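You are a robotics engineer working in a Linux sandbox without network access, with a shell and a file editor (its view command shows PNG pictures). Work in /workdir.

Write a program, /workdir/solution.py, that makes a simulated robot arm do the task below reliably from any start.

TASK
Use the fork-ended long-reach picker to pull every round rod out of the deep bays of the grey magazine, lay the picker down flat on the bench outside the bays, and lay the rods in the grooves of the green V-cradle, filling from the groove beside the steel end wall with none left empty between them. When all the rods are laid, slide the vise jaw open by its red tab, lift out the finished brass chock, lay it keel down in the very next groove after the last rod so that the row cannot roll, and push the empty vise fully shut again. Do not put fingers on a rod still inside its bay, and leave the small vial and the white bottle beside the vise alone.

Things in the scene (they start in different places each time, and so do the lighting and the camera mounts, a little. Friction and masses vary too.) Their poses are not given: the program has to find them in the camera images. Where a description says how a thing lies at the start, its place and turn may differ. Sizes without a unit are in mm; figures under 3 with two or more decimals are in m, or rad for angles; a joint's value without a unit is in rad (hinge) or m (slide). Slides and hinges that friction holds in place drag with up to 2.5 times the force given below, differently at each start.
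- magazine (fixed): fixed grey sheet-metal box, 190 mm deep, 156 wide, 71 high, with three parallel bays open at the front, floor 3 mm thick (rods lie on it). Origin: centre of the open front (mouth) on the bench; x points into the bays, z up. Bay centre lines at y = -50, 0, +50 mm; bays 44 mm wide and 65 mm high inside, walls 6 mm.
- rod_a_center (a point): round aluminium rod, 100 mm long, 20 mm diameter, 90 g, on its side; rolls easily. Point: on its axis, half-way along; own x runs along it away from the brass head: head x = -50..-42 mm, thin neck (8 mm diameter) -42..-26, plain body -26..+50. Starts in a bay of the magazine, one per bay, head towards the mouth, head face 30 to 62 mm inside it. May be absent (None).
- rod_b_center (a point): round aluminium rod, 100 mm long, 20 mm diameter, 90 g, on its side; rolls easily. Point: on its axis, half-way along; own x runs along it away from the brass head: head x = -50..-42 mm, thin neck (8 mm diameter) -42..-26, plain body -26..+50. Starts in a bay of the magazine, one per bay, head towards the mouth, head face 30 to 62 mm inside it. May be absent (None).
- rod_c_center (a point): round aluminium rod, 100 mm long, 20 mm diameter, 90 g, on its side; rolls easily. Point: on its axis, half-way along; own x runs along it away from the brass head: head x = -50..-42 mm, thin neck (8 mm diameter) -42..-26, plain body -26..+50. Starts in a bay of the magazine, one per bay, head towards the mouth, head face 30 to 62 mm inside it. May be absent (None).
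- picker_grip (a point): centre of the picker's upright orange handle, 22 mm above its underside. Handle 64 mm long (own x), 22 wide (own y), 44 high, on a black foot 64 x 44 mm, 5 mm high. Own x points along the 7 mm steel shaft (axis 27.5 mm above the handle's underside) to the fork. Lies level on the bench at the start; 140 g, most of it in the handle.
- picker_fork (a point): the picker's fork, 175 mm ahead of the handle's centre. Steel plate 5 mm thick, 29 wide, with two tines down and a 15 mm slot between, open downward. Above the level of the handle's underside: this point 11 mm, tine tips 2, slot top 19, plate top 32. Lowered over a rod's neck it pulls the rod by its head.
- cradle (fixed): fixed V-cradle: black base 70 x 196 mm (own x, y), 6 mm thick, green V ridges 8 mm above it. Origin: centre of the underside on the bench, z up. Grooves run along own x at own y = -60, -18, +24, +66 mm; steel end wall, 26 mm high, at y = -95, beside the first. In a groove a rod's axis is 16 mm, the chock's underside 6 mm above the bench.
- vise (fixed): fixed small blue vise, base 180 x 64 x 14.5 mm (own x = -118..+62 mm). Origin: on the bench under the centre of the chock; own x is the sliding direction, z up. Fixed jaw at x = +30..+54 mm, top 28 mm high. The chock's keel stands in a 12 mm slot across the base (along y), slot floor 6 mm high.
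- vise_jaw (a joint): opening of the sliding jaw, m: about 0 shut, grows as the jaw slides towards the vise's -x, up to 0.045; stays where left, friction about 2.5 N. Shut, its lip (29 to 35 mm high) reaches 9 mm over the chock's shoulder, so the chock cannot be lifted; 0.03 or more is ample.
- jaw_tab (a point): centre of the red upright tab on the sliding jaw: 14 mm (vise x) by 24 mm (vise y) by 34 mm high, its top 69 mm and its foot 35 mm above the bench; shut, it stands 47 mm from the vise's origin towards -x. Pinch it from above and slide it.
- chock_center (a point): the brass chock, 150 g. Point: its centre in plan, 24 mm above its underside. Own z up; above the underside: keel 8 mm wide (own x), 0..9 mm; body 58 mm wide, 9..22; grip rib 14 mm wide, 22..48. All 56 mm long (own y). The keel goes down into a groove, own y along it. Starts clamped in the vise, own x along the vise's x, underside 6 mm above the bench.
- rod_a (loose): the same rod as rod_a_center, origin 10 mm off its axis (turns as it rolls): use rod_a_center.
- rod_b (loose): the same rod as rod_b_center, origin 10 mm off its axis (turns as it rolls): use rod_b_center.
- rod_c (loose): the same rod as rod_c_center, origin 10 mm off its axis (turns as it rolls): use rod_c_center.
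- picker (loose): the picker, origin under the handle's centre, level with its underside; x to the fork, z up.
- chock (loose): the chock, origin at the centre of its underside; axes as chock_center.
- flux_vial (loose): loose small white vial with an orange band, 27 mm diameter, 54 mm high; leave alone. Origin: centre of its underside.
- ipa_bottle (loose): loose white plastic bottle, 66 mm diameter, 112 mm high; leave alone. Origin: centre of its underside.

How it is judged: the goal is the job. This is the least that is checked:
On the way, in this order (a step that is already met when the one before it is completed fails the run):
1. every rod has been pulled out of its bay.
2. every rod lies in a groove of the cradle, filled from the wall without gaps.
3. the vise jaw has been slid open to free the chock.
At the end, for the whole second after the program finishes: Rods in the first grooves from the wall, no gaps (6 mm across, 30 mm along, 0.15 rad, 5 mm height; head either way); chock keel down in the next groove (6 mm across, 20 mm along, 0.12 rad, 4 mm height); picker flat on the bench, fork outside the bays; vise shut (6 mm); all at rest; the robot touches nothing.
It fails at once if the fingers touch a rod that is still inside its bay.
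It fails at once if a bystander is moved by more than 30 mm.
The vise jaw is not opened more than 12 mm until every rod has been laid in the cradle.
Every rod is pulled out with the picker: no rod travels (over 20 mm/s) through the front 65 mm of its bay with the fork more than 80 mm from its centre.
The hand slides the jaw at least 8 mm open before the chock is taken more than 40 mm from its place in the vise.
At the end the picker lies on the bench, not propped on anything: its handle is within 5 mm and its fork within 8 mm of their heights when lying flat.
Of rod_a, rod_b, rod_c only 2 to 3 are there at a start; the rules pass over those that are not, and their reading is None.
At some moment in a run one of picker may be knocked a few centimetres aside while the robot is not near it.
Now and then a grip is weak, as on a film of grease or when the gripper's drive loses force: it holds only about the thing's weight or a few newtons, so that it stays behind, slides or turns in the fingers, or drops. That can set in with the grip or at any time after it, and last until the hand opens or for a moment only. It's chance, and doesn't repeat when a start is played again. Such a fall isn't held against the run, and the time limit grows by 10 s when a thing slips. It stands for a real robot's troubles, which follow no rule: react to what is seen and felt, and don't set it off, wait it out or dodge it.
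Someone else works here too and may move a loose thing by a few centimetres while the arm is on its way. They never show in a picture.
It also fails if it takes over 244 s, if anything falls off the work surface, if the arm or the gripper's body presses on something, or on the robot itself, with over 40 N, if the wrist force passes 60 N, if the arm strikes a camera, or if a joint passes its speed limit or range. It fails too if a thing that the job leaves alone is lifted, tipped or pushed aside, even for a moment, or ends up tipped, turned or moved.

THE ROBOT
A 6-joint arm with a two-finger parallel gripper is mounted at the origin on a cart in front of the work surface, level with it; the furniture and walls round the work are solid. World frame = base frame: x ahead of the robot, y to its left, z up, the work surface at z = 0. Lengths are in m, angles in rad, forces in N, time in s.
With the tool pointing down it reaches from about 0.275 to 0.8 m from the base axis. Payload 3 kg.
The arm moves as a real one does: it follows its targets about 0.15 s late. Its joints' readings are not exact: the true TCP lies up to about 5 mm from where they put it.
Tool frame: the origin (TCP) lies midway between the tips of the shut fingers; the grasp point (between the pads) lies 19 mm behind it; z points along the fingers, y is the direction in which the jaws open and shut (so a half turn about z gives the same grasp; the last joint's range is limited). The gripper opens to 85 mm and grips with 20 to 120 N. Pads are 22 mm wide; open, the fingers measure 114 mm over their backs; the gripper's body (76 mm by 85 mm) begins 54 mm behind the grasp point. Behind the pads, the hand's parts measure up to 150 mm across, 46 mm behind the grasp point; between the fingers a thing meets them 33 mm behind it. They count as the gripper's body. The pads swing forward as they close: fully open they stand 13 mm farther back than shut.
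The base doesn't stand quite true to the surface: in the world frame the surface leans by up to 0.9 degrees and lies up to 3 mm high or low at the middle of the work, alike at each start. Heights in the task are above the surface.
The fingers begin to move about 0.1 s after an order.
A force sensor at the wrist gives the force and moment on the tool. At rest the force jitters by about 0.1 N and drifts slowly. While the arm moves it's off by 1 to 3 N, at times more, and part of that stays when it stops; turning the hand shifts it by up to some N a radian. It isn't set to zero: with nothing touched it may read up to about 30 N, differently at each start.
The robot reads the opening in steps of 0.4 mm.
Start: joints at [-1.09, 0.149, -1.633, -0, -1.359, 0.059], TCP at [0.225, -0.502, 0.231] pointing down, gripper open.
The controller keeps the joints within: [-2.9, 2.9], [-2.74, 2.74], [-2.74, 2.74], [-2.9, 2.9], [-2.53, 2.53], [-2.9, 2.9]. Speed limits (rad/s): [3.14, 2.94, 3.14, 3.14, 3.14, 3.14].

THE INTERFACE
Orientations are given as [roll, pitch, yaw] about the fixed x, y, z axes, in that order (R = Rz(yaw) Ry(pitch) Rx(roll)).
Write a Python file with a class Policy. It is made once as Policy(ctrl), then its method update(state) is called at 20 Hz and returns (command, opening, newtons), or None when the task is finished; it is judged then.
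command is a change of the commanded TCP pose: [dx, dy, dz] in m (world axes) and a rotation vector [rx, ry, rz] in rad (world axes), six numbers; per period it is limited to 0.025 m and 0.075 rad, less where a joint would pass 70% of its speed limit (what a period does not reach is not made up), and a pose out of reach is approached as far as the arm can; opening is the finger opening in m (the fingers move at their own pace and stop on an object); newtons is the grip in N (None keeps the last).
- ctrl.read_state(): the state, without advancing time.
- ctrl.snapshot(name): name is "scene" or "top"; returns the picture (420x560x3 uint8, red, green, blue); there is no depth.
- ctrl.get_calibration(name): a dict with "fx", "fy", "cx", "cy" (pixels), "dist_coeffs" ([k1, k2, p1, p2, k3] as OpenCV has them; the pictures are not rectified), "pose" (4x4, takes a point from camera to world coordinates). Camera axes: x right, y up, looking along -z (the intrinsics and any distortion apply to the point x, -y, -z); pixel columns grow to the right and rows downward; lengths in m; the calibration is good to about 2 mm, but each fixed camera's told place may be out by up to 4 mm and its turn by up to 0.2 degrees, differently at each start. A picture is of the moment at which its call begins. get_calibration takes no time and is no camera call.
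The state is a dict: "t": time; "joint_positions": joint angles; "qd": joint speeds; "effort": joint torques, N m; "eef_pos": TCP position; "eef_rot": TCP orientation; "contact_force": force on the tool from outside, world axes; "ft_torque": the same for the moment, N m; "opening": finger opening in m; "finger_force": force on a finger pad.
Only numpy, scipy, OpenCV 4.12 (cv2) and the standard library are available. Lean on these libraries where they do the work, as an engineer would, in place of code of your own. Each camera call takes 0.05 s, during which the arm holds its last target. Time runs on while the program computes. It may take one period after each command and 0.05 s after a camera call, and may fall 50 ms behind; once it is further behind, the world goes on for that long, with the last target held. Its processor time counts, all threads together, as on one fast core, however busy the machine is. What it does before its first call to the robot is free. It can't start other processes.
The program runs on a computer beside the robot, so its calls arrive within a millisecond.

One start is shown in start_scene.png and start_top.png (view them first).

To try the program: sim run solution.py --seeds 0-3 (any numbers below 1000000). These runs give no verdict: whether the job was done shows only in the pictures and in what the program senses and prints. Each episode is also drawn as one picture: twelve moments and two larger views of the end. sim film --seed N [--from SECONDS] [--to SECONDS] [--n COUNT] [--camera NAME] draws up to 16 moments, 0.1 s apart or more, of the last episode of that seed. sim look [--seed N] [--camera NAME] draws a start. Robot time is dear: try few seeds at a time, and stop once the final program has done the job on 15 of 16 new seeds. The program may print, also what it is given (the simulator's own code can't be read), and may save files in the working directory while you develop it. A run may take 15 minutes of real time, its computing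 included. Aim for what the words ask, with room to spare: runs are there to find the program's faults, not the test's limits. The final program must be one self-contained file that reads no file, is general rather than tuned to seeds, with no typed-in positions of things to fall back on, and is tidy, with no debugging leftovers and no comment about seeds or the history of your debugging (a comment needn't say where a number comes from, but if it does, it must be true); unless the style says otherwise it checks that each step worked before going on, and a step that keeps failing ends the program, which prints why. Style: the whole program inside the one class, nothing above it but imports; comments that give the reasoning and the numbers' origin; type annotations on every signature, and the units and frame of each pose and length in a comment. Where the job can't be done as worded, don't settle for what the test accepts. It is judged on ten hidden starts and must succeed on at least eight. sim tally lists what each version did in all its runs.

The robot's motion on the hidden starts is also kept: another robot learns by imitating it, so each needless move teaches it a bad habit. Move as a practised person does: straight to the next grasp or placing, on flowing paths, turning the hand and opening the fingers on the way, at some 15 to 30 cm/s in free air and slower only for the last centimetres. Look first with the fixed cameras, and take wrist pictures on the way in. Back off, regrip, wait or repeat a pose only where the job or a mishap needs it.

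```bash
cd /workdir; ls -la; sim --help; nproc; python3 -V
```

View /workdir/start_scene.png

View /workdir/start_top.png

```text
total 568
drwxr-xr-x  3 agent agent   4096 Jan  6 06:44 .
drwxr-xr-x 23 root  root    4096 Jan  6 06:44 ..
drwxr-xr-x  2 agent agent   4096 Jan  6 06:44 pics
-rw-r--r--  1 agent agent 300810 Jan  1  1970 start_scene.png
-rw-r--r--  1 agent agent 264605 Jan  1  1970 start_top.png
usage: sim [-h] {run,look,film,tally} ...

positional arguments:
  {run,look,film,tally}

options:
  -h, --help            show this help message and exit
4
Python 3.13.15
```

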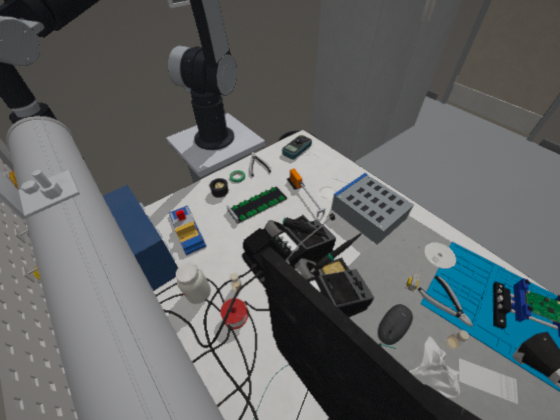

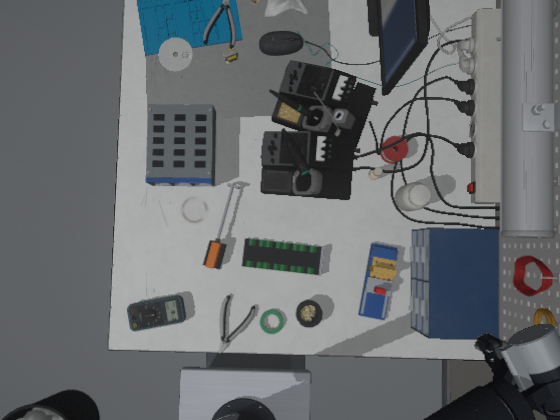

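```bash
cd /workdir; for c in run look film tally; do sim $c --help; done; ls pics; python3 -c "import scipy,cv2,numpy;print(scipy.__version__,cv2.__version__,numpy.__version__)"; pip list 2>/dev/null; for s in 0 1 2 3 4 5; do sim look --seed $s; done; ls pics
```

```text
usage: sim run [-h] [--seeds SEEDS] [--film] program

positional arguments:
  program

options:
  -h, --help     show this help message and exit
  --seeds SEEDS
  --film
usage: sim look [-h] [--seed SEED] [--camera CAMERA]

options:
  -h, --help       show this help message and exit
  --seed SEED
  --camera CAMERA
usage: sim film [-h] [--seed SEED] [--from START] [--to STOP] [--n N]
                [--camera CAMERA]

options:
  -h, --help       show this help message and exit
  --seed SEED
  --from START
  --to STOP
  --n N
  --camera CAMERA
usage: sim tally [-h] [program]

positional arguments:
  program

options:
  -h, --help  show this help message and exit
1.16.1 4.12.0 2.3.5
picture: /workdir/pics/look_1.png
picture: /workdir/pics/look_2.png
picture: /workdir/pics/look_3.png
picture: /workdir/pics/look_4.png
picture: /workdir/pics/look_5.png
picture: /workdir/pics/look_6.png
look_1.png
look_2.png
look_3.png
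look_4.png
look_5.png
look_6.png
```

```bash
cd /workdir; python3 -c "
import cv2
for i in range(1,7): print(cv2.imread(f'pics/look_{i}.png').shape)"
```

View /workdir/pics/look_1.png

```text
(420, 560, 3)
(420, 560, 3)
(420, 560, 3)
(420, 560, 3)
(420, 560, 3)
(420, 560, 3)
```

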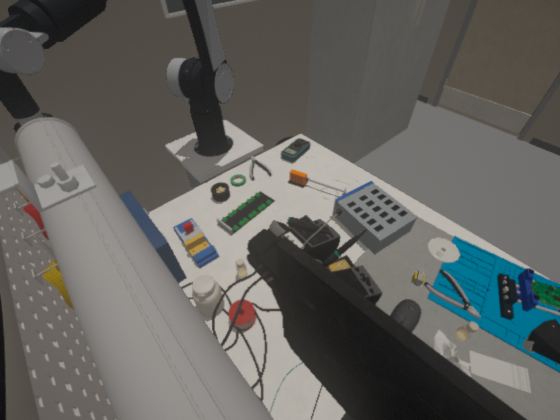

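```bash
cd /workdir; mkdir -p data; cat > cap.py <<'E'
import numpy as np, pickle, os, time
class Policy:
    def __init__(s, ctrl):
        d={}
        for n in ("top","scene"):
            d[n]=[ctrl.snapshot(n) for _ in range(3)]
            d[n+"_cal"]=ctrl.get_calibration(n)
        d["state"]=ctrl.read_state()
        print(d["top_cal"],d["scene_cal"],d["state"], os.getcwd())
        pickle.dump(d,open("/workdir/data/cap_%d.pkl"%time.time_ns(),"wb"))
    def update(s,st): return None
E
time sim run cap.py --seeds 0-1; ls data pics
```

```text
seed 0: ran (1.6 s)
  peaks (forces smoothed over 0.04 s; joint_speed as a share of its limit): {'wrist_N': 0.02, 'joint_speed': 0.0}
  printed:
    {'fx': 550.3746843215877, 'fy': 550.3746843215877, 'cx': 277.85347309574496, 'cy': 210.73725509097852, 'dist_coeffs': array([0.02358696, 0.        , 0.        , 0.        , 0.        ]), 'pose': array([[ 0.00413834,  0.99863115, -0.05214114,  0.49020213],
           [-0.99998757,  0.00427778,  0.00256303, -0.0427333 ],
           [ 0.00278257,  0.05212989,  0.99863644,  1.37559225],
           [ 0.        ,  0.        ,  0.        ,  1.        ]])} {'fx': 278.6794125402861, 'fy': 278.6794125402861, 'cx': 280.86497668750144, 'cy': 210.40177886777644, 'dist_coeffs': array([-0.03264703,  0.        ,  0.        ,  0.        ,  0.        ]), 'pose': array([[ 0.66217699, -0.5303456 ,  0.52939132,  0.98092488],
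           [ 0.74885513,  0.49394846, -0.44184942, -0.45019947],
           [-0.02715913,  0.68901993,  0.72423333,  0.68057446],
           [ 0.        ,  0.        ,  0.        ,  1.        ]])} {'t': 0.3, 'joint_positions': array([-1.09011195e+00,  1.49603203e-01, -1.63354637e+00,  7.97844543e-05,
           -1.35950245e+00,  5.88979992e-02]), 'qd': array([-0.00018934,  0.00050979,  0.00031356, -0.00089509, -0.00034858,
            0.00064262]), 'effort': array([ 3.08158834e-01, -3.71929267e+01,  2.02340951e+01, -7.41547893e-01,
           -1.22559923e-02,  1.13225602e-02]), 'eef_pos': array([ 0.22508606, -0.50155954,  0.23075046]), 'eef_rot': array([-3.14157716e+00,  1.06212892e-03, -1.14902672e+00]), 'contact_force': array([ 2.28786817,  4.41400821, -7.42367499]), 'ft_torque': array([ 0.14744997, -0.01224684,  0.03720953]), 'finger_force': 0.0, 'opening': 0.08557000000000001} /workdir
seed 1: ran (1.6 s)
  peaks (forces smoothed over 0.04 s; joint_speed as a share of its limit): {'wrist_N': 0.02, 'joint_speed': 0.0}
  printed:
    {'fx': 550.3746843215877, 'fy': 550.3746843215877, 'cx': 277.85347309574496, 'cy': 210.73725509097852, 'dist_coeffs': array([0.02358696, 0.        , 0.        , 0.        , 0.        ]), 'pose': array([[-0.01927173,  0.99943948, -0.02737374,  0.49241154],
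           [-0.99977849, -0.01903214,  0.00898634, -0.05418217],
           [ 0.00846032,  0.02754086,  0.99958488,  1.37267852],
           [ 0.        ,  0.        ,  0.        ,  1.        ]])} {'fx': 278.6794125402861, 'fy': 278.6794125402861, 'cx': 280.86497668750144, 'cy': 210.40177886777644, 'dist_coeffs': array([-0.03264703,  0.        ,  0.        ,  0.        ,  0.        ]), 'pose': array([[ 0.67652503, -0.54126933,  0.49934096,  0.99629285],
           [ 0.7363654 ,  0.50543942, -0.44977438, -0.43239375],
           [-0.00893753,  0.67198103,  0.74051443,  0.6849256 ],
           [ 0.        ,  0.        ,  0.        ,  1.        ]])} {'t': 0.3, 'joint_positions': array([-1.09011519e+00,  1.49591194e-01, -1.63354484e+00,  7.42626408e-05,
           -1.35950540e+00,  5.88992515e-02]), 'qd': array([ 5.10296857e-04, -1.61723359e-04, -3.07905492e-04,  1.49354132e-04,
           -8.73884501e-05,  2.12574670e-04]), 'effort': array([  0.32627614, -37.11783584,  20.13212286,  -0.66466329,
            -0.06213569,   0.06663375]), 'eef_pos': array([ 0.2250831 , -0.50156142,  0.23075808]), 'eef_rot': array([-3.14158192e+00,  1.05123490e-03, -1.14903005e+00]), 'contact_force': array([ 0.51700759, -4.38105398, -1.91900417]), 'ft_torque': array([ 0.01285575, -0.00017963,  0.00111145]), 'finger_force': 0.0, 'opening': 0.08557000000000001} /workdir
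2 run
data:
cap_1799217975543927061.pkl
cap_1799217975949084067.pkl

pics:
look_1.png
look_2.png
look_3.png
look_4.png
look_5.png
look_6.png

real	0m14.087s
user	0m0.082s
sys	0m0.013s
```

```bash
cd /workdir; sim run cap.py --seeds 2-19 >/dev/null; i=0; for f in $(ls data/cap_*.pkl); do mv $f data/s$i.pkl; i=$((i+1)); done; ls data; cat > v.py <<'E'
import pickle,cv2,numpy as np,sys
ims=[]
for s in range(6):
    d=pickle.load(open(f'data/s{s}.pkl','rb'))
    im=np.mean(d['top'],0).astype(np.uint8)[70:360,100:450,::-1]
    ims.append(cv2.resize(im,None,fx=2,fy=2,interpolation=cv2.INTER_CUBIC))
cv2.imwrite('a.png',np.vstack([np.hstack(ims[:3]),np.hstack(ims[3:])]))
for s in range(20):
    d=pickle.load(open(f'data/s{s}.pkl','rb'))
    print(d['top_cal']['pose'][:3,3],d['scene_cal']['pose'][:3,3], np.std(d['top'][0].astype(float)-d['top'][1]))
E
python3 v.py
```

View /workdir/a.png

```text
s0.pkl
s1.pkl
s10.pkl
s11.pkl
s12.pkl
s13.pkl
s14.pkl
s15.pkl
s16.pkl
s17.pkl
s18.pkl
s19.pkl
s2.pkl
s3.pkl
s4.pkl
s5.pkl
s6.pkl
s7.pkl
s8.pkl
s9.pkl
[ 0.49020213 -0.0427333   1.37559225] [ 0.98092488 -0.45019947  0.68057446] 0.8596482302215268
[ 0.49241154 -0.05418217  1.37267852] [ 0.99629285 -0.43239375  0.6849256 ] 0.9228622797127136
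[ 0.4773019  -0.06071985  1.39953304] [ 0.9770482  -0.45209884  0.69120663] 0.9028918150083443
[ 0.49271866 -0.0612759   1.39465776] [ 0.98600671 -0.44086978  0.69518896] 0.9000190029667416
[ 0.4683584  -0.05510738  1.39990896] [ 0.98690163 -0.42380163  0.6825606 ] 0.9339189871444221
[ 0.49415618 -0.05568796  1.37012761] [ 0.99284343 -0.42944289  0.70483758] 0.8838674416204387
[ 0.47701474 -0.07433095  1.39927797] [ 0.9985348  -0.42398215  0.70593585] 0.8885799601679567
[ 0.46713383 -0.04771134  1.38980954] [ 0.96520248 -0.43190988  0.70226739] 0.8962494456823428
[ 0.4941813  -0.0442039   1.36884555] [ 0.9675061  -0.44518429  0.67896689] 1.0229302680245507
[ 0.46463803 -0.06101814  1.39594075] [ 0.97870706 -0.41910777  0.68209204] 0.9257725827058019
[ 0.48085999 -0.05763425  1.40280363] [ 0.96778013 -0.43085857  0.6801481 ] 0.8313641347134936
[ 0.46995299 -0.05657861  1.37010514] [ 0.96890572 -0.42697093  0.70316031] 0.8738517623021562
[ 0.47403624 -0.06309421  1.4023347 ] [ 0.99781593 -0.43668134  0.69782239] 0.9237886110277724
[ 0.49183875 -0.06986969  1.37763178] [ 0.9863817  -0.43372153  0.68367697] 0.8155104854168195
[ 0.46798164 -0.06113447  1.36997385] [ 0.98709814 -0.43624312  0.68028829] 0.8530691129843522
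[ 0.48973236 -0.04787182  1.36778463] [ 0.98808609 -0.44555575  0.68555383] 0.8838280645803241
[ 0.47033549 -0.07048058  1.36868941] [ 0.96299969 -0.43741059  0.67992662] 0.7797123070368623
[ 0.46729159 -0.05999016  1.4007625 ] [ 0.97719004 -0.45684866  0.70061372] 0.9280355523871395
[ 0.46227356 -0.06688972  1.39694321] [ 0.98776228 -0.43827535  0.70260113] 0.9251039182387553
[ 0.47237594 -0.06543683  1.39913751] [ 0.98604344 -0.4570909   0.69807938] 0.9147575777107247
```

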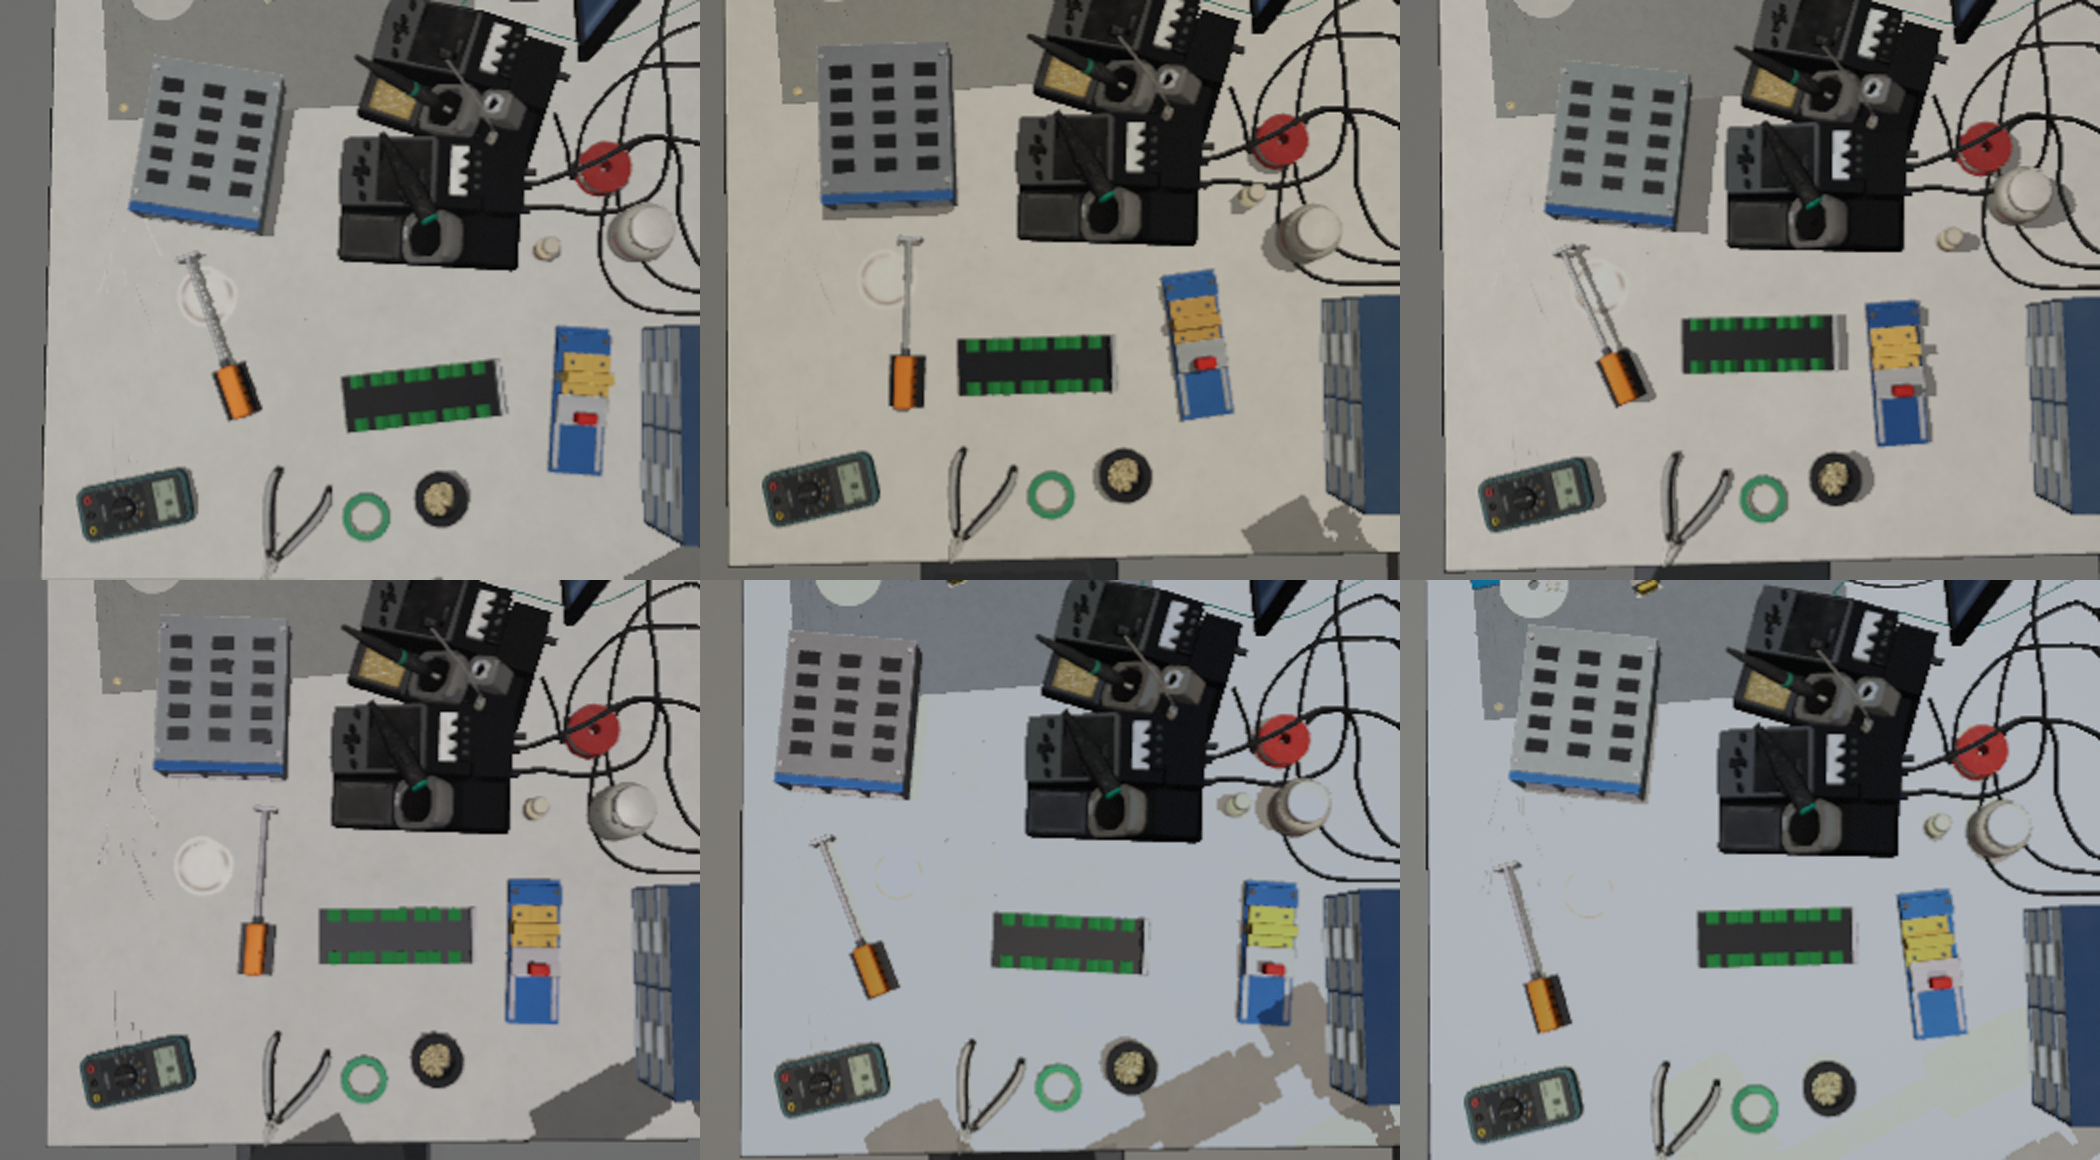

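```bash
cd /workdir; cat > lib.py <<'E'
import pickle,cv2,numpy as np
def load(s): return pickle.load(open(f'data/s{s}.pkl','rb'))
def proj(cal,P):
    P=np.asarray(P,float); T=cal['pose']; c=(P-T[:3,3])@T[:3,:3]
    x=c[...,0]/-c[...,2]; y=c[...,1]/c[...,2]; r=x*x+y*y; k=1+cal['dist_coeffs'][0]*r
    return np.stack([cal['fx']*x*k+cal['cx'],cal['fy']*y*k+cal['cy']],-1)
def ortho(im,cal,x0,x1,y0,y1,z,res=0.001):
    xs=np.arange(x1,x0,-res); ys=np.arange(y1,y0,-res)
    X,Y=np.meshgrid(xs,ys,indexing='ij')
    uv=proj(cal,np.stack([X,Y,np.full_like(X,z)],-1)).astype(np.float32)
    return cv2.remap(im,uv[...,0],uv[...,1],cv2.INTER_CUBIC)
E
cat > v.py <<'E'
from lib import *
ims=[]
for s in range(6):
    d=load(s)
    im=np.mean(d['top'],0).astype(np.uint8)[85:195,135:250,::-1]
    im=(255*(im/255.)**0.6).astype(np.uint8)
    ims.append(cv2.resize(im,None,fx=6,fy=6,interpolation=cv2.INTER_NEAREST))
cv2.imwrite('a.png',np.vstack([np.hstack(ims[:3]),np.hstack(ims[3:])]))
ims=[]
for s in range(4):
    d=load(s)
    im=np.mean(d['scene'],0).astype(np.uint8)[130:290,160:430,::-1]
    ims.append(cv2.resize(im,None,fx=4,fy=4,interpolation=cv2.INTER_CUBIC))
cv2.imwrite('b.png',np.vstack([np.hstack(ims[:2]),np.hstack(ims[2:])]))
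E
python3 v.py
```

View /workdir/a.png

View /workdir/b.png

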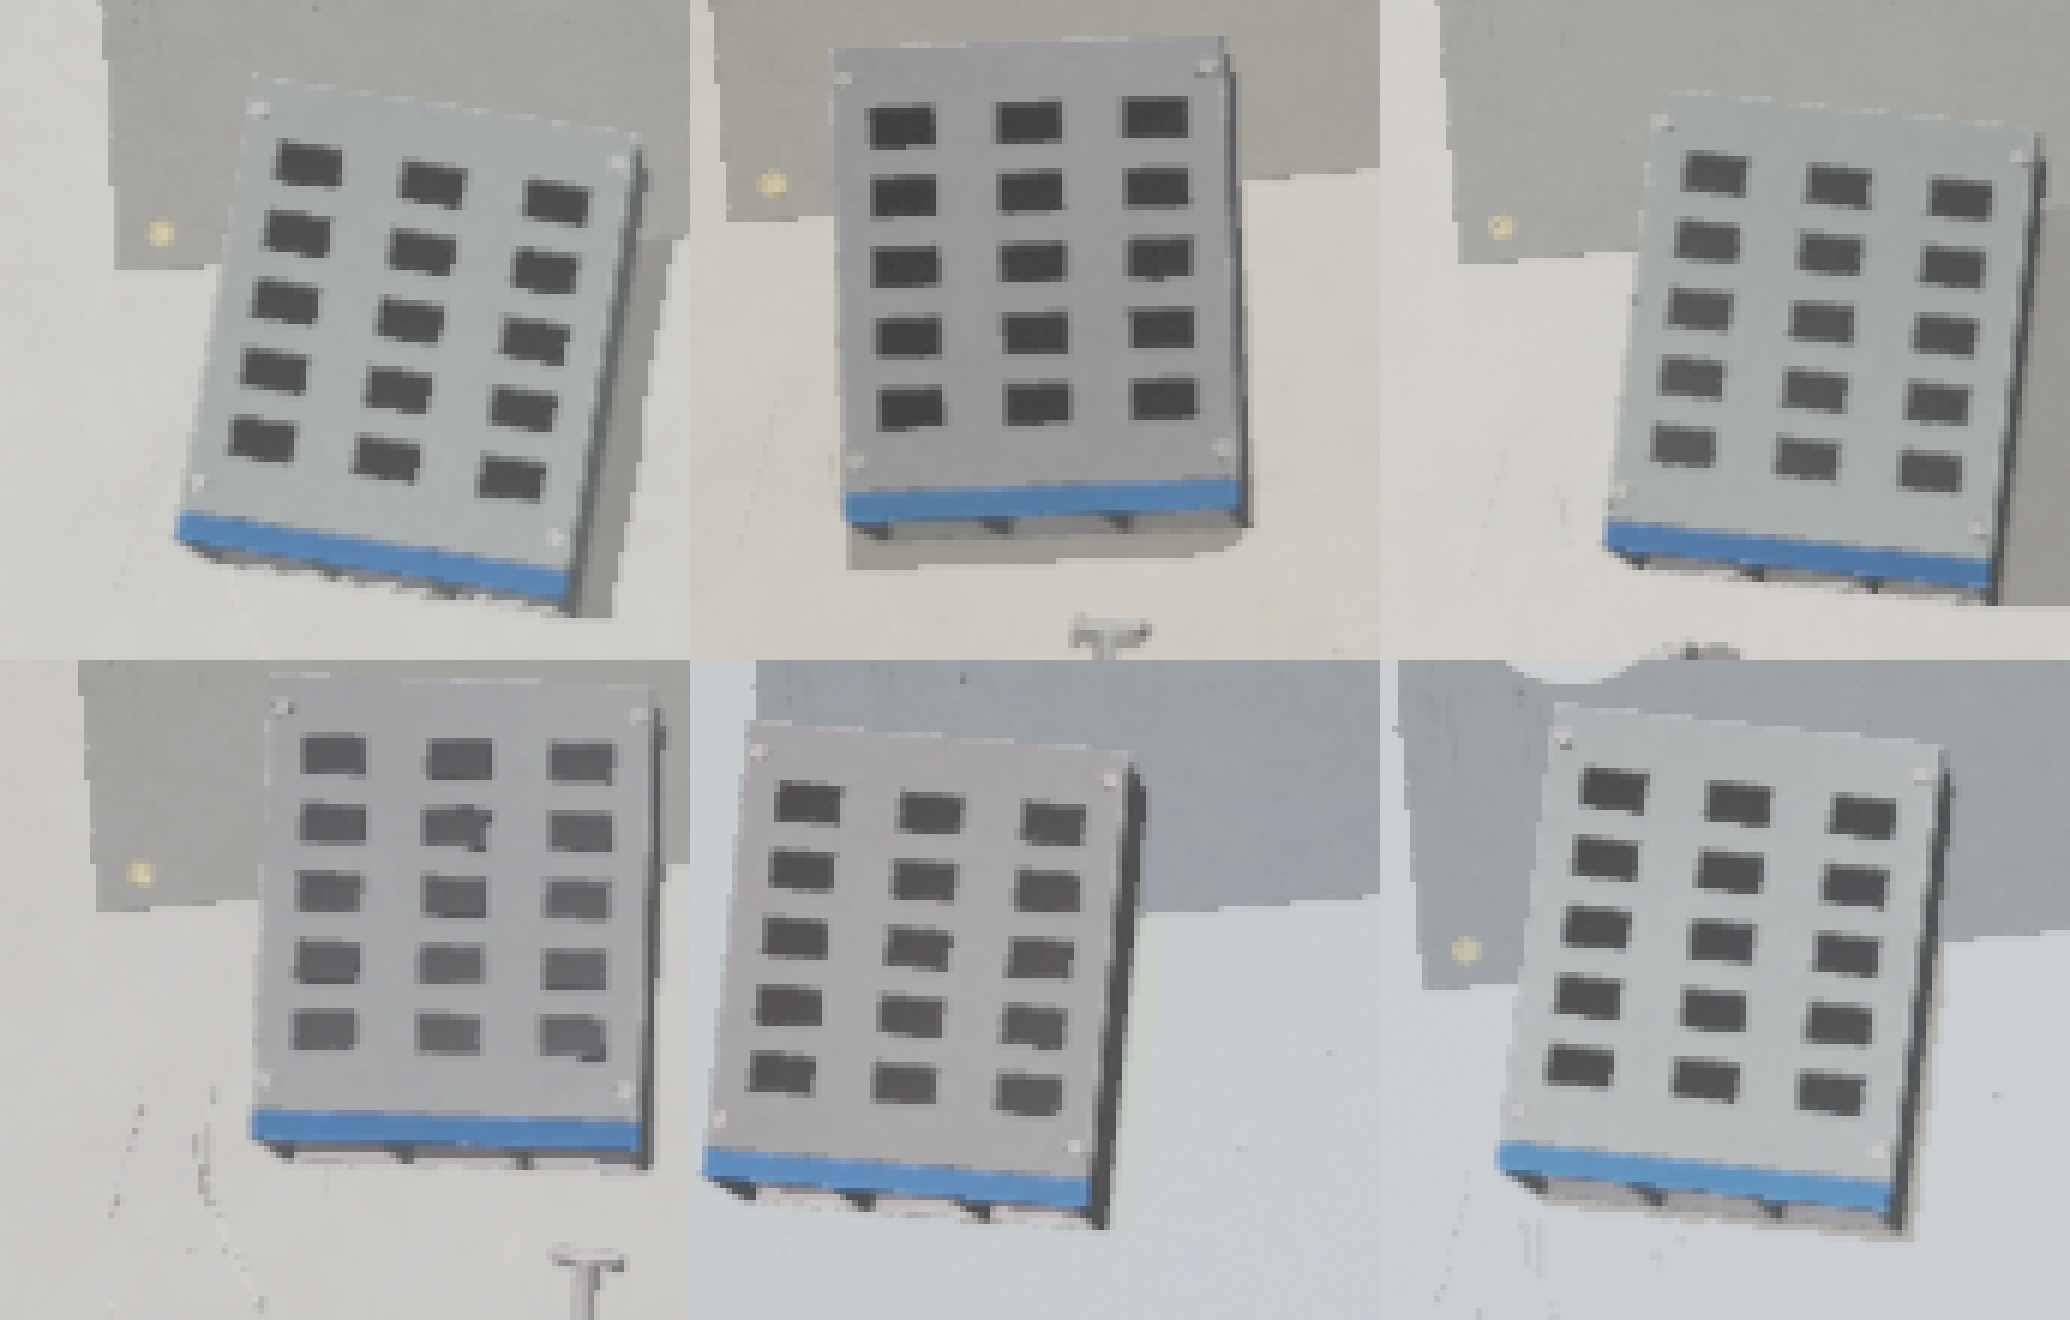

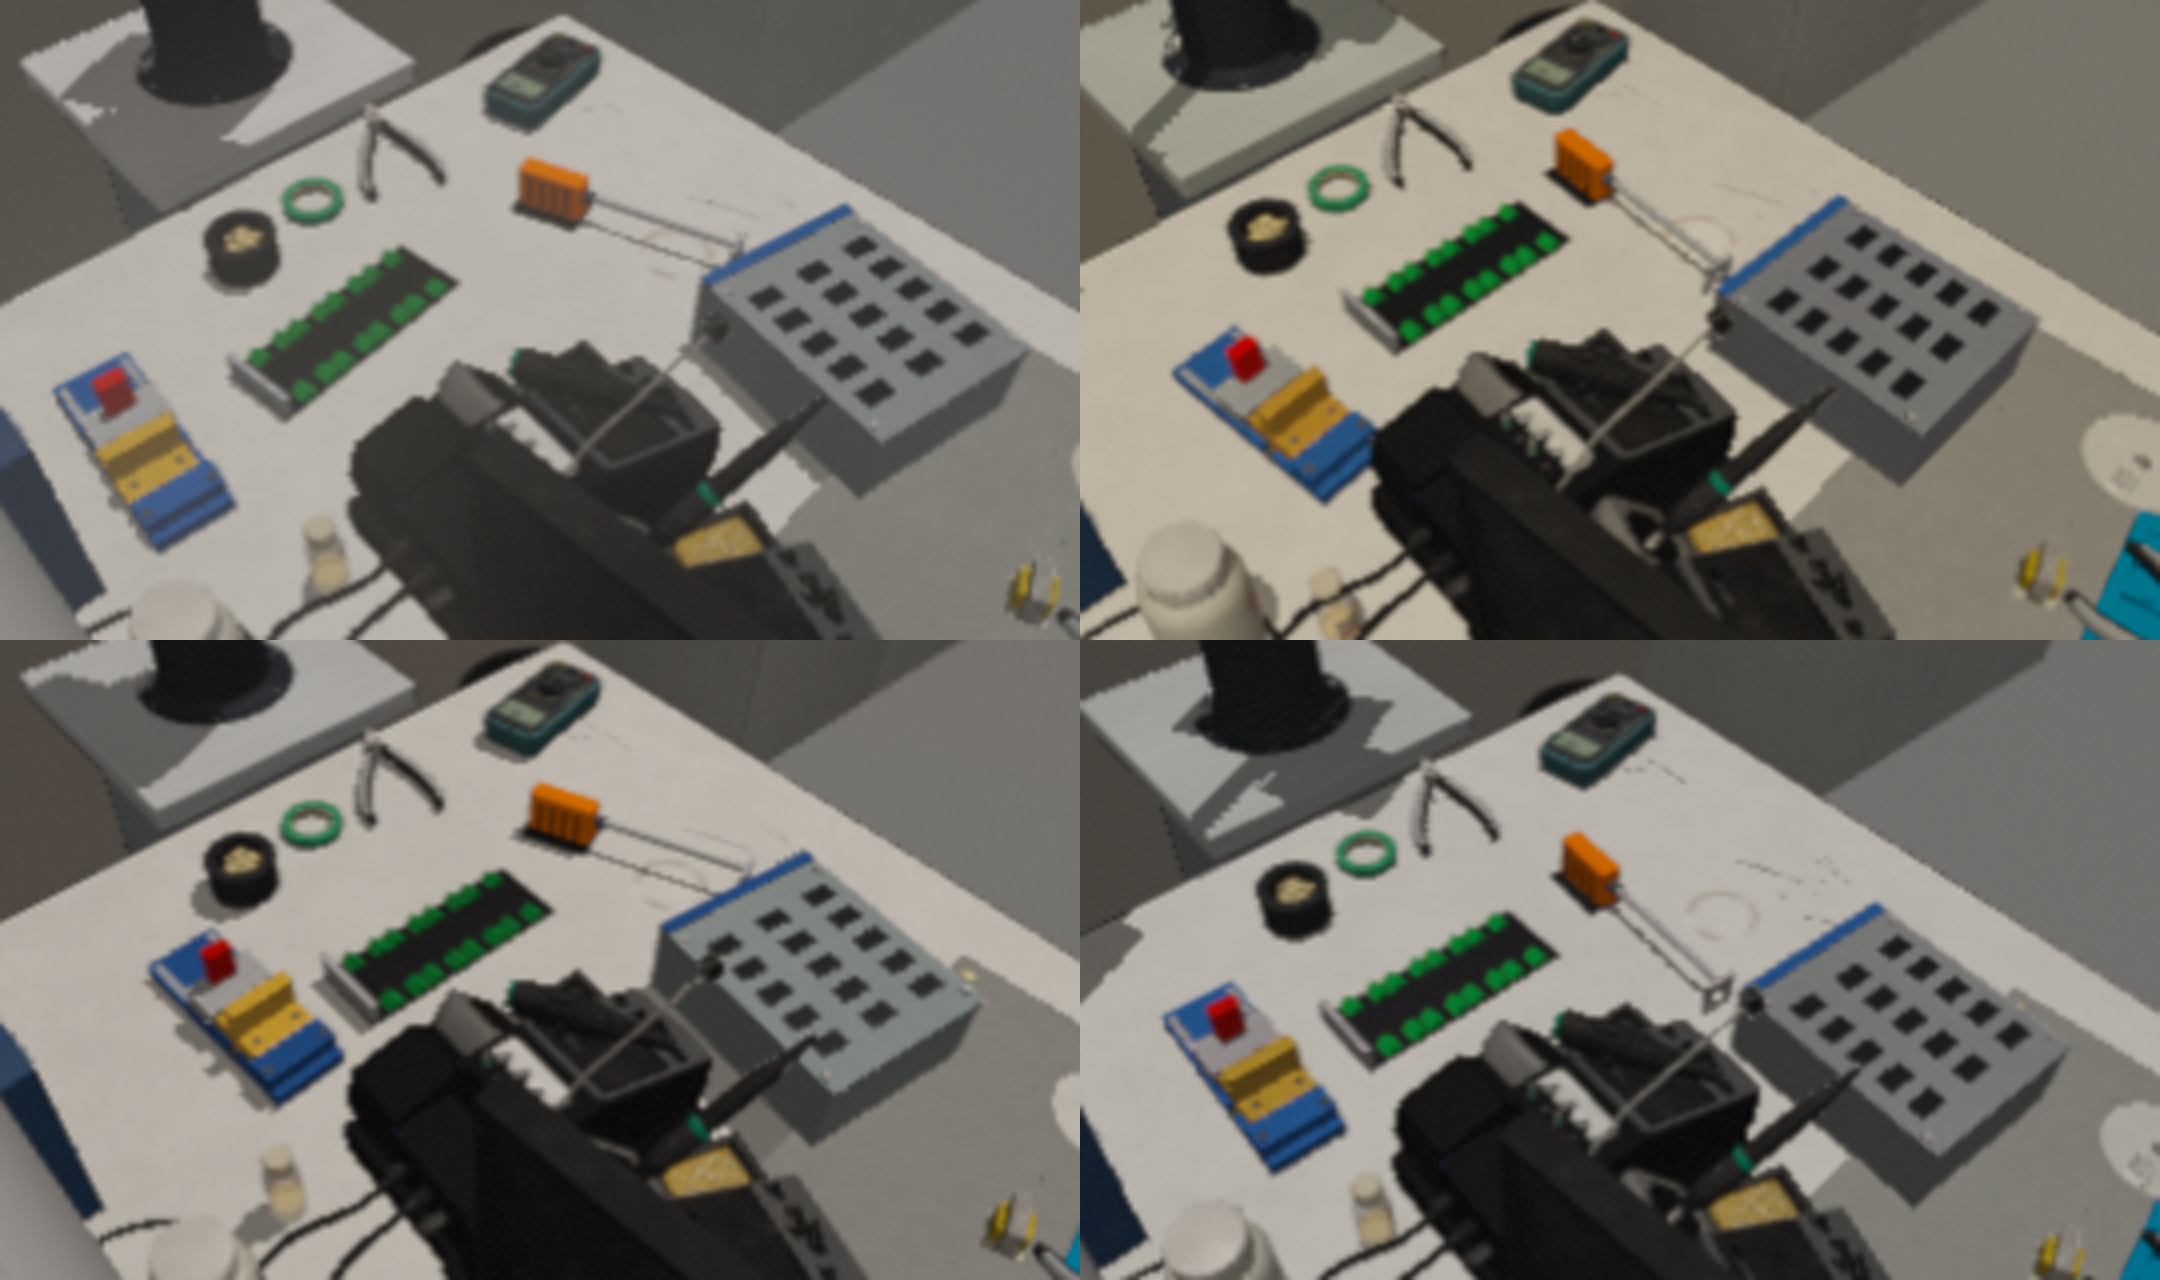

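```bash
cd /workdir; cat > v.py <<'E'
from lib import *
d=load(1)
im=ortho(np.mean(d['top'],0).astype(np.uint8),d['top_cal'],0.1,0.95,-0.55,0.45,0.0,0.0005)[...,::-1].copy()
for x in np.arange(0.1,0.95,0.1): r=int((0.95-x)/.0005); cv2.line(im,(0,r),(2000,r),(0,0,255),1); cv2.putText(im,'%.1f'%x,(0,r),0,1,(0,0,255),2)
for y in np.arange(-0.5,0.45,0.1): r=int((0.45-y)/.0005); cv2.line(im,(r,0),(r,2000),(0,0,255),1); cv2.putText(im,'%.1f'%y,(r,30),0,1,(0,0,255),2)
cv2.imwrite('a.png',im)
ims=[]
for s in range(20):
    d=load(s)
    ims.append(ortho(d['top'][0],d['top_cal'],0.15,0.85,-0.45,0.4,0.0,0.002)[...,::-1])
cv2.imwrite('b.png',np.vstack([np.hstack(ims[i:i+5]) for i in range(0,20,5)]))
E
python3 v.py
```

View /workdir/a.png

View /workdir/b.png

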